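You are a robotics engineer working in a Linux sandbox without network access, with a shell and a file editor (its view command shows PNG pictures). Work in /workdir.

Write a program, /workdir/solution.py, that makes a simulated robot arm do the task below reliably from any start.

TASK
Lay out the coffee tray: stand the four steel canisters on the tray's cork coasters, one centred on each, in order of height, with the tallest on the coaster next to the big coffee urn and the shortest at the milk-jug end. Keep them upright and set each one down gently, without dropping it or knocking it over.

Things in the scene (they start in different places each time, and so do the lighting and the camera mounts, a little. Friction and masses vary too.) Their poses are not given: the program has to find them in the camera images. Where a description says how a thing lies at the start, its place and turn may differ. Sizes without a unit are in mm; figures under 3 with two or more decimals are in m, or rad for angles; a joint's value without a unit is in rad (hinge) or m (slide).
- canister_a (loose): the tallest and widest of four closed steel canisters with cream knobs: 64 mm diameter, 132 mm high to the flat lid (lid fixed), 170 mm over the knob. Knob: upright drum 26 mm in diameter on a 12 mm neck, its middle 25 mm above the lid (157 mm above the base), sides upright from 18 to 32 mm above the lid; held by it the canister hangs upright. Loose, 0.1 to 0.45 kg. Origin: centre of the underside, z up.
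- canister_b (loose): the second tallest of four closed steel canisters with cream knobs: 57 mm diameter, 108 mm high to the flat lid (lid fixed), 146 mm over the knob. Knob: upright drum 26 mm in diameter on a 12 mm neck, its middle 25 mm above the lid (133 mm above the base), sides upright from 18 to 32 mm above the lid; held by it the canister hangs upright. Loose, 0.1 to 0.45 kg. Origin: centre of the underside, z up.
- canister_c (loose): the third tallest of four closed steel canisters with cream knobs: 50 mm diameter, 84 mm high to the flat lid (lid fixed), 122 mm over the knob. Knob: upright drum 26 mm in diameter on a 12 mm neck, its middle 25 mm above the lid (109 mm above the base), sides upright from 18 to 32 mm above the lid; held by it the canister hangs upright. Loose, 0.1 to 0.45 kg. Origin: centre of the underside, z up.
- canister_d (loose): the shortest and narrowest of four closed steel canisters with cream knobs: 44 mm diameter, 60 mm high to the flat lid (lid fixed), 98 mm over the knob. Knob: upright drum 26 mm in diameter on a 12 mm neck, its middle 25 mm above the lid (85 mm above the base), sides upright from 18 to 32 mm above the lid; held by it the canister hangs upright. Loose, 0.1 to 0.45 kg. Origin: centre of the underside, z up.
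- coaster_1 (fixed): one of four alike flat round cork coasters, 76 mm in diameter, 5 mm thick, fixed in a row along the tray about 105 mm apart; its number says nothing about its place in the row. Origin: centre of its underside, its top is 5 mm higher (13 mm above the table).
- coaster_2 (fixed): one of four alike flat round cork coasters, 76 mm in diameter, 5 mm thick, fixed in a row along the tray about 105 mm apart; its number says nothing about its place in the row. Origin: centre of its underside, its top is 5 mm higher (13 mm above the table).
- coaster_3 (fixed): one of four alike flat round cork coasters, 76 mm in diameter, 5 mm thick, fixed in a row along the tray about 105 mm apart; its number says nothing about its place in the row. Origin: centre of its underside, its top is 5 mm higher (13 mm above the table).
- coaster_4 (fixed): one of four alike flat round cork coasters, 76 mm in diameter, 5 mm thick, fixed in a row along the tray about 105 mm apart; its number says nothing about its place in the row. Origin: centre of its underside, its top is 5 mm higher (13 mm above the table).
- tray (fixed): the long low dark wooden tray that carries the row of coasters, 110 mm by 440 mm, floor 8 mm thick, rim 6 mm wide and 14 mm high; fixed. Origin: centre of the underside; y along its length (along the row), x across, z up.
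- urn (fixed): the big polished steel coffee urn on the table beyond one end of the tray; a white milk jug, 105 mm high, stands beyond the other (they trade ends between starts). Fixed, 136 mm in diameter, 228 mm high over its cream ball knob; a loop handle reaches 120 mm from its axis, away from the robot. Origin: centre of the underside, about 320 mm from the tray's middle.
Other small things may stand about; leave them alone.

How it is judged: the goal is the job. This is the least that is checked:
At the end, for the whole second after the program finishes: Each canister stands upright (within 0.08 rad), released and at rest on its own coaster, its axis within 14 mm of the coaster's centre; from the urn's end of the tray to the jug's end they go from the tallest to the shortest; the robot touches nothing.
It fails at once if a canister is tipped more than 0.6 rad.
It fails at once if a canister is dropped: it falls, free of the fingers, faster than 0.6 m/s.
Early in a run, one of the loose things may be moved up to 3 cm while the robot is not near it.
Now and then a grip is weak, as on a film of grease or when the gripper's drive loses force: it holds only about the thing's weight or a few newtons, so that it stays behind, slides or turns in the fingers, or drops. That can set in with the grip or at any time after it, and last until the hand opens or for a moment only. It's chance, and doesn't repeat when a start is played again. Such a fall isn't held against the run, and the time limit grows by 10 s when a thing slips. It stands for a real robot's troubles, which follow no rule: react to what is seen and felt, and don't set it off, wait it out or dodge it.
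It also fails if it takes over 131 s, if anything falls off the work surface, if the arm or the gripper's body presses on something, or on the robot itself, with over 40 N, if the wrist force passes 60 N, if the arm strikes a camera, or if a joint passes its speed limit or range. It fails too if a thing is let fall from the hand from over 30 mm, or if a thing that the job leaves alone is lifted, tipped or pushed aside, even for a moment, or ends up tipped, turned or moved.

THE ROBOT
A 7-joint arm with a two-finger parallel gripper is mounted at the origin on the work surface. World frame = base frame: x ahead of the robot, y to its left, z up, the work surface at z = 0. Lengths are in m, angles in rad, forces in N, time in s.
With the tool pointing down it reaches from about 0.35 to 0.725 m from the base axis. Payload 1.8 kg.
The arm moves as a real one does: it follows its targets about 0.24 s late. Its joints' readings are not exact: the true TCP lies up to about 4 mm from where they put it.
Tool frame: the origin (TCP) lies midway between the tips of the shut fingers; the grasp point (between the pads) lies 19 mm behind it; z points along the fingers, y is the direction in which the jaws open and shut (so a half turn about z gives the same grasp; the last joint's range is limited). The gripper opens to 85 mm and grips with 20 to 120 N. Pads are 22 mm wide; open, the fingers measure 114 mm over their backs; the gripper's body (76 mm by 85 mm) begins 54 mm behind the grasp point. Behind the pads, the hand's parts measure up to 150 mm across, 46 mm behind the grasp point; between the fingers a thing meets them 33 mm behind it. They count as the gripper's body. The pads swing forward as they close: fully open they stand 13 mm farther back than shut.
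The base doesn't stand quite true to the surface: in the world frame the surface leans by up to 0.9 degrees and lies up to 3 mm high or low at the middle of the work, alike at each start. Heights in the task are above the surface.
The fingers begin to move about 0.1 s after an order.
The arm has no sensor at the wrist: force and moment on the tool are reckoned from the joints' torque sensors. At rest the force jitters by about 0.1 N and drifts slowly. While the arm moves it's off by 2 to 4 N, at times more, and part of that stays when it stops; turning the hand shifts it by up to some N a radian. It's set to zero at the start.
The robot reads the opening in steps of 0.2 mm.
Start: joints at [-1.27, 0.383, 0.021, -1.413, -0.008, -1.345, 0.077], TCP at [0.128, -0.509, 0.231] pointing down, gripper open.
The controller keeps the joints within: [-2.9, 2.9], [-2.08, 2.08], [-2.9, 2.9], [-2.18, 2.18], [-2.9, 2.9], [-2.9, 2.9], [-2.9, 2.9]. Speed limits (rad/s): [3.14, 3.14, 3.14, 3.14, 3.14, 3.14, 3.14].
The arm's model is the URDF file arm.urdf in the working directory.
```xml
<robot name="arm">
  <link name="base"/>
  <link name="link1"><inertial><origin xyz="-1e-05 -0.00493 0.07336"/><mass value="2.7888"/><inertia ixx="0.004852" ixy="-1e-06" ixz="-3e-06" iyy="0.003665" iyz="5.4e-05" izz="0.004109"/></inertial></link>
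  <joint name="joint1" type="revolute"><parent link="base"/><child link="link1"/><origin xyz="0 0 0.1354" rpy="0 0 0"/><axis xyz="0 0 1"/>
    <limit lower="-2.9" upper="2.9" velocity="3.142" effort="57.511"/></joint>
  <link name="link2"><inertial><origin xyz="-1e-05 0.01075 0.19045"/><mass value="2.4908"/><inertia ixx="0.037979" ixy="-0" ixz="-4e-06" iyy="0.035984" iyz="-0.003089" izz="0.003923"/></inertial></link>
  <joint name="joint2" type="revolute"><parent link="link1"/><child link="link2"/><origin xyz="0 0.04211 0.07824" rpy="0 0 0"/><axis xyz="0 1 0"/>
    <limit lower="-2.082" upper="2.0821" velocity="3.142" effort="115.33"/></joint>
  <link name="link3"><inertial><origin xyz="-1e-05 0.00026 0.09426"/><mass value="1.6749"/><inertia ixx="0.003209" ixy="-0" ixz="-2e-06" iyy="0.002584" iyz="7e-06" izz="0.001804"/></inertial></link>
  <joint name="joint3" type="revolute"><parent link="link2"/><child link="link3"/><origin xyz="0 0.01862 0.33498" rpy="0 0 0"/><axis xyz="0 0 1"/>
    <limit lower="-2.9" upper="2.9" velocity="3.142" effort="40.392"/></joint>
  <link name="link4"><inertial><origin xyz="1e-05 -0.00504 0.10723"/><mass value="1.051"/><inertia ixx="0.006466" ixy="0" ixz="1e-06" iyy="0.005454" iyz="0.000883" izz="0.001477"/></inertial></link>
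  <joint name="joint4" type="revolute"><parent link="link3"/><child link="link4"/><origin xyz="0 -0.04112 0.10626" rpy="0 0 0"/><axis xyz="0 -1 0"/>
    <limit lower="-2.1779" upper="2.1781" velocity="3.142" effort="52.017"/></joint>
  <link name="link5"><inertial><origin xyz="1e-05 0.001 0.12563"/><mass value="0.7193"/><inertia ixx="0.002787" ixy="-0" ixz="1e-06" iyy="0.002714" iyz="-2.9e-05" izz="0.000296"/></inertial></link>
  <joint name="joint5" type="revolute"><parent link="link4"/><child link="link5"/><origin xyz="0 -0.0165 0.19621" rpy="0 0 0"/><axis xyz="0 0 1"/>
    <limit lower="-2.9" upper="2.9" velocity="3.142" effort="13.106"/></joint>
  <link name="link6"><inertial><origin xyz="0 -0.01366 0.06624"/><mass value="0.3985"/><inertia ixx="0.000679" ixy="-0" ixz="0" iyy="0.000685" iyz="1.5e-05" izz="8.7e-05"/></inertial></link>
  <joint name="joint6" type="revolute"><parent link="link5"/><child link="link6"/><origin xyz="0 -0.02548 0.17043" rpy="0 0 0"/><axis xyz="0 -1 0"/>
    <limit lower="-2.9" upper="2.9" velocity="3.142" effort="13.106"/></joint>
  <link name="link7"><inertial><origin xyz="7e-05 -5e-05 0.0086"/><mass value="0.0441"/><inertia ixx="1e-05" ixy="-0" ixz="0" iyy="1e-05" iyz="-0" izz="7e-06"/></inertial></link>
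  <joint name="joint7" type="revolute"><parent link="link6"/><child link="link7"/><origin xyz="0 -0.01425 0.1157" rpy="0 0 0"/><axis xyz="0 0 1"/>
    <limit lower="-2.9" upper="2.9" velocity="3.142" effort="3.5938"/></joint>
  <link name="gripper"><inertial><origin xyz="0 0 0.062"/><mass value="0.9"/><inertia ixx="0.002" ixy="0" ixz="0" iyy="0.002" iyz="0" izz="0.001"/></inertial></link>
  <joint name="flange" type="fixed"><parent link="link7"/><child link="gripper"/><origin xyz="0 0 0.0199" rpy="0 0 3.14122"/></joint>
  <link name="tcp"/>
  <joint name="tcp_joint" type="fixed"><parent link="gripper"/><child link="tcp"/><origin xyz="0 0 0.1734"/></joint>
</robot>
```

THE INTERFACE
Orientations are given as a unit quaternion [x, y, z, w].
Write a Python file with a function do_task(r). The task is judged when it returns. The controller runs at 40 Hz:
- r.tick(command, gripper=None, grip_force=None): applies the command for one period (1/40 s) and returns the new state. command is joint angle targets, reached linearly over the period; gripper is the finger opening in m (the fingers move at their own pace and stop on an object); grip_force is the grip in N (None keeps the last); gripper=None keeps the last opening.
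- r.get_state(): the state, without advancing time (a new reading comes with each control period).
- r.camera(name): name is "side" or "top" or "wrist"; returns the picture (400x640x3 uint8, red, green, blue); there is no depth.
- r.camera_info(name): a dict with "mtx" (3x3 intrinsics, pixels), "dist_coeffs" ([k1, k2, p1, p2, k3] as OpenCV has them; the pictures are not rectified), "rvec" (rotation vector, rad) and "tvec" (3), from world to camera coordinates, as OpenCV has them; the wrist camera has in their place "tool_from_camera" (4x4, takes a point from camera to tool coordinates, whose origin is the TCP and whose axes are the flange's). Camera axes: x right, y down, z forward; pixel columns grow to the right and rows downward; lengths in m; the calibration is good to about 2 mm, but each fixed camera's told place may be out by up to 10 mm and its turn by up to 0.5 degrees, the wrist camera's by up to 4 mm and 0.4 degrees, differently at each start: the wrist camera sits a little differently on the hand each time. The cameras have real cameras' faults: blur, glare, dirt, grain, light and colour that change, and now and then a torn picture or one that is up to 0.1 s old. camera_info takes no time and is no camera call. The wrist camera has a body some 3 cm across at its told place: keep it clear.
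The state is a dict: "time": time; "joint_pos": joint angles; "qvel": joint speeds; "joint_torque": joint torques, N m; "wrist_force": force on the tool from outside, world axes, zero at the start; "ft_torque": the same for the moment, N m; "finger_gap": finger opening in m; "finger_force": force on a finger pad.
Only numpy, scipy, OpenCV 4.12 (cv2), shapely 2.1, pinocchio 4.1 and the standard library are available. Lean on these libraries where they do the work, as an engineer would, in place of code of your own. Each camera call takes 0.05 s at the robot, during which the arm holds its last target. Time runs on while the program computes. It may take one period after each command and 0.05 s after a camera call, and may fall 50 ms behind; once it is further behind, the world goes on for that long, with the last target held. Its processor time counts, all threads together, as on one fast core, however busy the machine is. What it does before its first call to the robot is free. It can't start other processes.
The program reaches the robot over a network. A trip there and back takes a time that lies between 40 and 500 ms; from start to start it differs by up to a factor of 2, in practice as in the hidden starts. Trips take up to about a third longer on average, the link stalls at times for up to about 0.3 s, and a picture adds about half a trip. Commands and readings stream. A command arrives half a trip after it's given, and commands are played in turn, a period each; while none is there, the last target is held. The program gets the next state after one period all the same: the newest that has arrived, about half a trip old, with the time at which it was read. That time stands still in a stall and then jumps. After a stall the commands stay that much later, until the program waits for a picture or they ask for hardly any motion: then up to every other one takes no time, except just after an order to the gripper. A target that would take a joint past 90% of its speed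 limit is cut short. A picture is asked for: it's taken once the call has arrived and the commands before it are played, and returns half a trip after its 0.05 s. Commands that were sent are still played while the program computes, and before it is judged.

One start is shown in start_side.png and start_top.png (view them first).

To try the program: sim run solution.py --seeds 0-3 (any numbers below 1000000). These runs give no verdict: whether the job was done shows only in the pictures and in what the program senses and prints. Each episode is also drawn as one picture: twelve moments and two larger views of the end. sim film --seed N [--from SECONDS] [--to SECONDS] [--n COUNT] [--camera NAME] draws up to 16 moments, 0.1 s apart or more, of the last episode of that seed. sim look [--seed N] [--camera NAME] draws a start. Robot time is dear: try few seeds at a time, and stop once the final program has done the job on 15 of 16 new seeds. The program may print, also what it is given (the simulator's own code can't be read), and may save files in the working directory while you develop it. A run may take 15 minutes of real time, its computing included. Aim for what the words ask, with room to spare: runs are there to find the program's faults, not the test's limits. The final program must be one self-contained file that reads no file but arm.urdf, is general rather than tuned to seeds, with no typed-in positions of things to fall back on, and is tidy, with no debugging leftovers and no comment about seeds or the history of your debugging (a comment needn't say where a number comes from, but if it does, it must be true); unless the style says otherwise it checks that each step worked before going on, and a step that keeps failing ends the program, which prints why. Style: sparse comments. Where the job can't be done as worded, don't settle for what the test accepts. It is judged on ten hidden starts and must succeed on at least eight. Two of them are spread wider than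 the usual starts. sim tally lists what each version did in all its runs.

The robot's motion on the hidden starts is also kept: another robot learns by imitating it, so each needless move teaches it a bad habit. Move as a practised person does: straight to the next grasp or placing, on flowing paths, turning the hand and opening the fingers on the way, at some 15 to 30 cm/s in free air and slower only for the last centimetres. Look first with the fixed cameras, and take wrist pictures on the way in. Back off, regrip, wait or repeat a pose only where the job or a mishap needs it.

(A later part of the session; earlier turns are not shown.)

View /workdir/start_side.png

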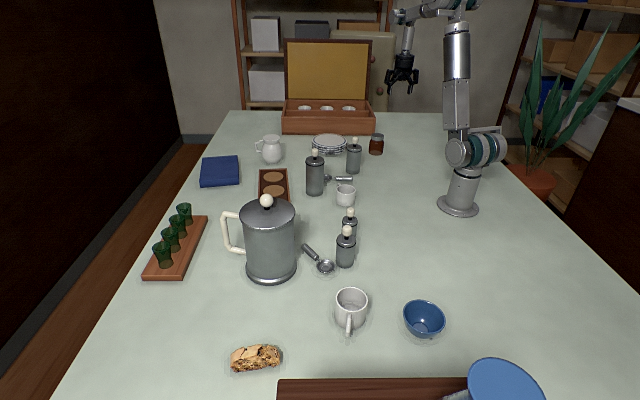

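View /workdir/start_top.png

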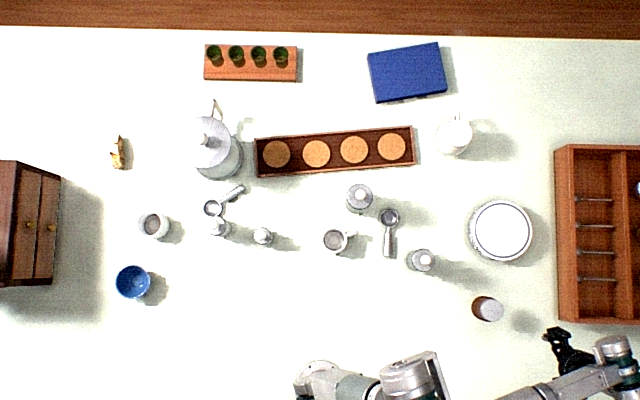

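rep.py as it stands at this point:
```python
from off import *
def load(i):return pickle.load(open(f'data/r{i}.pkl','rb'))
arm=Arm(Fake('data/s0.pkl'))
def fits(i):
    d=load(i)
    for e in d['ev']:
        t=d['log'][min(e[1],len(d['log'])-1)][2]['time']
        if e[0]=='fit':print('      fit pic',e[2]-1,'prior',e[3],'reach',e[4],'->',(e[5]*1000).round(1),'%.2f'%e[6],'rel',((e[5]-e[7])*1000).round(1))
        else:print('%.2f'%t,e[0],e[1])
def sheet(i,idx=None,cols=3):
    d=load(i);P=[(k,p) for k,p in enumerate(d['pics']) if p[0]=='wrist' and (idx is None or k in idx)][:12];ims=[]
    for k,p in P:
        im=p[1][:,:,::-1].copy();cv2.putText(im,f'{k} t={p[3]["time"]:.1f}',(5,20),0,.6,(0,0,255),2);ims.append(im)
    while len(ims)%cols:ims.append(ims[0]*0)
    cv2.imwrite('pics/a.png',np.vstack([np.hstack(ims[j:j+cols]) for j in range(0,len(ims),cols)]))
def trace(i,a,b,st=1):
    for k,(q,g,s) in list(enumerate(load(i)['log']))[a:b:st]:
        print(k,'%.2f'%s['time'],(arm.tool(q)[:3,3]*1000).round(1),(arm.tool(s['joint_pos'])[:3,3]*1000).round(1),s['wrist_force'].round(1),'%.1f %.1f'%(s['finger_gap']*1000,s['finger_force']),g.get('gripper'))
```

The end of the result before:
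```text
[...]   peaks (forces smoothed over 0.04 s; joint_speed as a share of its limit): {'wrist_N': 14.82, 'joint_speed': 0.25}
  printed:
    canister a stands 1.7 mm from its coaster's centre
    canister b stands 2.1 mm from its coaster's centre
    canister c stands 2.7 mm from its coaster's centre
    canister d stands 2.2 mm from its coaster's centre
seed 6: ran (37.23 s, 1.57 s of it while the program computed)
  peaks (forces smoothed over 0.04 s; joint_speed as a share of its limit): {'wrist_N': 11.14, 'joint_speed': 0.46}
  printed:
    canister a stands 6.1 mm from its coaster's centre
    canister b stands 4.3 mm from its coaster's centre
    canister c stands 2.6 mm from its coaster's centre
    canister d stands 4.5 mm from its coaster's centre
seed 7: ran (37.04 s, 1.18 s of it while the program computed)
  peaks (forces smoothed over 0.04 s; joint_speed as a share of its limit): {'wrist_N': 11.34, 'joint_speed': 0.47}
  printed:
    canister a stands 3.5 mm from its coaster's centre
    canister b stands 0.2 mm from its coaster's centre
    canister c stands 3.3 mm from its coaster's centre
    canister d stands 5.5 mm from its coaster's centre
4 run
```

```bash
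cd /workdir; ls -t pics | head -5; cp pics/$(ls -t pics | grep '_6.png' | head -1) pics/b.png; cat >> rep.py <<'E'
def plot(seeds):
    rows=[]
    for i in seeds:
        d=load(i);T=np.array([s['time'] for _,_,s in d['log']]);P=np.array([arm.tool(s['joint_pos'])[:3,3] for _,_,s in d['log']]);G=np.array([s['finger_gap'] for _,_,s in d['log']])
        F=np.array([s['wrist_force'][2] for _,_,s in d['log']])
        tt=np.arange(T[0],T[-1],.05);Q=np.array([np.interp(tt,T,x) for x in P.T]).T;V=np.linalg.norm(np.gradient(Q,.05,axis=0),axis=1)
        im=np.full((330,1900,3),255,np.uint8)
        for y in(0,.1,.2,.3):cv2.line(im,(0,int(320-y*1000)),(1500,int(320-y*1000)),(220,220,220))
        for t,y,c in((tt,V,(0,0,255)),(T,P[:,2],(255,0,0)),(T,G,(0,150,0))):cv2.polylines(im,[np.int32(np.c_[t*33,320-y*1000])],0,c,1,cv2.LINE_AA)
        for k in range(len(P)-1):cv2.line(im,*[(int(1700-p[1]*380),int(350-p[0]*380-30)) for p in P[k:k+2]],(0,0,255) if G[k]<.03 else (255,0,0),1,cv2.LINE_AA)
        cv2.putText(im,str(i),(5,20),0,.7,0,2);rows.append(im)
    cv2.imwrite('pics/a.png',np.vstack(rows))
E
python -c "
from rep import *
fits(6);plot([4,5,6,7])"
```

View /workdir/pics/a.png

View /workdir/pics/b.png

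```text
film_36_7.png
film_36_6.png
film_36_5.png
film_36_4.png
a.png
1.68 pick 0
1.68 follow 0
5.41 look 139
      fit pic 4 prior [0.428 0.224 0.   ] reach 0.055 -> [437.4 225.2   1.8] 1.03 rel [  10.6    5.2 -213.7]
      fit pic 4 prior [0.431 0.224 0.   ] reach 0.008 -> [424.5 224.3   3.7] 0.46 rel [  -2.3    4.3 -211.8]
5.41 follow 139
6.28 look 167
      fit pic 5 prior [0.437 0.225 0.   ] reach 0.036 -> [419.3 216.    4.1] 0.93 rel [ -17.9   -9.7 -144.8]
6.28 follow 167
6.88 look 183
      fit pic 6 prior [0.419 0.216 0.   ] reach 0.036 -> [418.8 215.4   5.7] 0.81 rel [  -6.5   -2.3 -136.4]
6.88 grip 183
      fit pic 6 prior [0.516 0.112 0.   ] reach 0.045 -> [524.2 116.7   2.9] 0.99 rel [  98.8 -101.  -139.2]
      fit pic 6 prior [0.522 0.129 0.   ] reach 0.008 -> [523.3 121.4 -12. ] 0.56 rel [  97.9  -96.3 -154.1]
7.59 place 209
7.59 follow 209
11.10 look 336
      fit pic 7 prior [ 0.664 -0.108  0.   ] reach 0.045 -> [ 669.8 -103.4    0. ] 0.41 rel [  19.6   -1.2 -209.1]
      fit pic 7 prior [ 0.65  -0.102  0.066] reach 0.008 -> [ 647.6 -101.9   67. ] 0.51 rel [  -2.5    0.3 -142.1]
      fit pic 7 prior [ 0.65  -0.102  0.054] reach 0.008 -> [ 647.3 -103.7   60. ] 0.42 rel [  -2.9   -1.5 -149.1]
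11.10 touch_down 336
12.53 release 393
13.25 look 410
      fit pic 8 prior [ 0.67  -0.103  0.013] reach 0.025 -> [ 674.1 -100.1   15.9] 0.72 rel [   2.7    6.4 -136.6]
      fit pic 8 prior [ 0.67  -0.103  0.   ] reach 0.012 -> [ 669.  -103.4    0. ] 0.19 rel [  -2.4    3.1 -152.5]
13.25 pick 410
13.25 follow 410
15.15 look 468
      fit pic 9 prior [ 0.548 -0.036  0.   ] reach 0.055 -> [558.2 -38.2   8.4] 0.85 rel [   3.5   -1.4 -182. ]
      fit pic 9 prior [ 0.566 -0.041  0.   ] reach 0.008 -> [564.7 -40.8   0.3] 0.31 rel [  10.    -4.1 -190.1]
      fit pic 9 prior [ 0.551 -0.035  0.   ] reach 0.008 -> [545.  -32.4   3.5] 0.45 rel [  -9.7    4.3 -186.9]
15.15 follow 468
16.00 look 496
      fit pic 10 prior [ 0.558 -0.038  0.   ] reach 0.036 -> [552.7 -36.1   1.3] 0.70 rel [  -5.     2.1 -123.3]
16.00 follow 496
16.40 look 504
      fit pic 11 prior [ 0.553 -0.036  0.   ] reach 0.036 -> [552.  -36.1   2.8] 0.68 rel [  -4.1    2.1 -115.2]
16.40 grip 504
      fit pic 11 prior [ 0.536 -0.16   0.   ] reach 0.045 -> [ 542.  -159.9    2.2] 0.95 rel [ -14.1 -121.7 -115.7]
      fit pic 11 prior [ 0.554 -0.147  0.   ] reach 0.008 -> [ 547.2 -154.6  -11.3] 0.45 rel [  -8.9 -116.5 -129.2]
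      fit pic 11 prior [ 0.53  -0.173  0.   ] reach 0.008 -> [ 529.4 -174.3    0.4] 0.45 rel [ -26.7 -136.1 -117.6]
16.88 place 522
16.88 follow 522
18.75 look 582
      fit pic 12 prior [0.666 0.005 0.   ] reach 0.045 -> [669.5  -0.4   0. ] 0.40 rel [  11.8   -2.5 -182.8]
      fit pic 12 prior [0.658 0.002 0.064] reach 0.008 -> [657.8   0.7  66.8] 0.62 rel [   0.1   -1.3 -116. ]
      fit pic 12 prior [0.658 0.002 0.052] reach 0.008 -> [654.7   2.2  61. ] 0.51 rel [  -3.     0.2 -121.8]
18.75 touch_down 582
19.95 release 630
20.69 look 646
      fit pic 13 prior [ 0.67  -0.     0.013] reach 0.025 -> [669.9   0.6  14.6] 0.65 rel [   1.6    0.7 -114.6]
      fit pic 13 prior [ 0.67 -0.    0.  ] reach 0.012 -> [665.9   2.2   0. ] 0.28 rel [  -2.4    2.3 -129.2]
20.69 pick 646
20.69 follow 646
22.68 look 715
      fit pic 14 prior [ 0.542 -0.16   0.   ] reach 0.055 -> [ 540.1 -160.2    0.7] 0.96 rel [  -7.1   -1.  -170.4]
      fit pic 14 prior [ 0.539 -0.168  0.   ] reach 0.008 -> [ 540.4 -163.9  -12. ] 0.43 rel [  -6.8   -4.6 -183.1]
      fit pic 14 prior [ 0.541 -0.153  0.   ] reach 0.008 -> [ 539.8 -155.7   11.8] 0.61 rel [  -7.4    3.6 -159.3]
22.68 follow 715
23.55 look 743
      fit pic 15 prior [ 0.54 -0.16  0.  ] reach 0.036 -> [ 540.1 -158.4    2.4] 0.94 rel [ -0.1   1.8 -98. ]
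23.55 grip 743
24.03 place 762
24.03 follow 762
26.37 look 845
      fit pic 16 prior [0.67  0.108 0.   ] reach 0.045 -> [667.1 106.4   0. ] 0.41 rel [   6.6    4.7 -155.6]
      fit pic 16 prior [0.661 0.102 0.061] reach 0.008 -> [658.6 100.2  63.2] 0.64 rel [ -2.   -1.5 -92.4]
      fit pic 16 prior [0.661 0.102 0.049] reach 0.008 -> [653.6 101.8  53.9] 0.47 rel [  -6.9    0.  -101.6]
26.37 touch_down 845
27.49 release 890
27.94 look 901
      fit pic 17 prior [0.667 0.106 0.013] reach 0.025 -> [666.6 107.2  15.1] 0.64 rel [ -2.1   0.1 -90.7]
      fit pic 17 prior [0.667 0.106 0.   ] reach 0.012 -> [666.7 109.8   0. ] 0.32 rel [  -2.     2.7 -105.7]
27.94 pick 901
27.94 follow 901
29.62 look 959
      fit pic 18 prior [0.524 0.117 0.   ] reach 0.055 -> [523.1 116.2   1.1] 0.82 rel [  -6.5   -0.9 -143.9]
      fit pic 18 prior [0.532 0.116 0.   ] reach 0.008 -> [527.1 115.8 -12. ] 0.42 rel [  -2.4   -1.3 -157.1]
29.62 follow 959
30.50 look 987
      fit pic 19 prior [0.523 0.116 0.   ] reach 0.036 -> [523.2 116.    2.8] 0.88 rel [  0.1  -0.2 -73.6]
30.50 grip 987
31.02 place 1008
31.02 follow 1008
33.02 look 1078
      fit pic 20 prior [0.679 0.21  0.   ] reach 0.045 -> [682.8 215.    0. ] 0.46 rel [  12.     9.  -132.1]
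      fit pic 20 prior [0.671 0.206 0.061] reach 0.008 -> [670.8 204.7  63.2] 0.65 rel [ -0.1  -1.2 -69. ]
      fit pic 20 prior [0.671 0.206 0.049] reach 0.008 -> [663.9 205.3  49.2] 0.53 rel [ -6.9  -0.6 -82.9]
33.02 touch_down 1078
34.28 release 1129
34.74 look 1140
      fit pic 21 prior [0.683 0.215 0.013] reach 0.025 -> [683.4 217.   14.5] 0.88 rel [  1.3   0.5 -66.6]
      fit pic 21 prior [0.683 0.215 0.   ] reach 0.012 -> [679.2 215.3   0. ] 0.36 rel [ -2.9  -1.2 -81.1]
34.74 follow 1140
```

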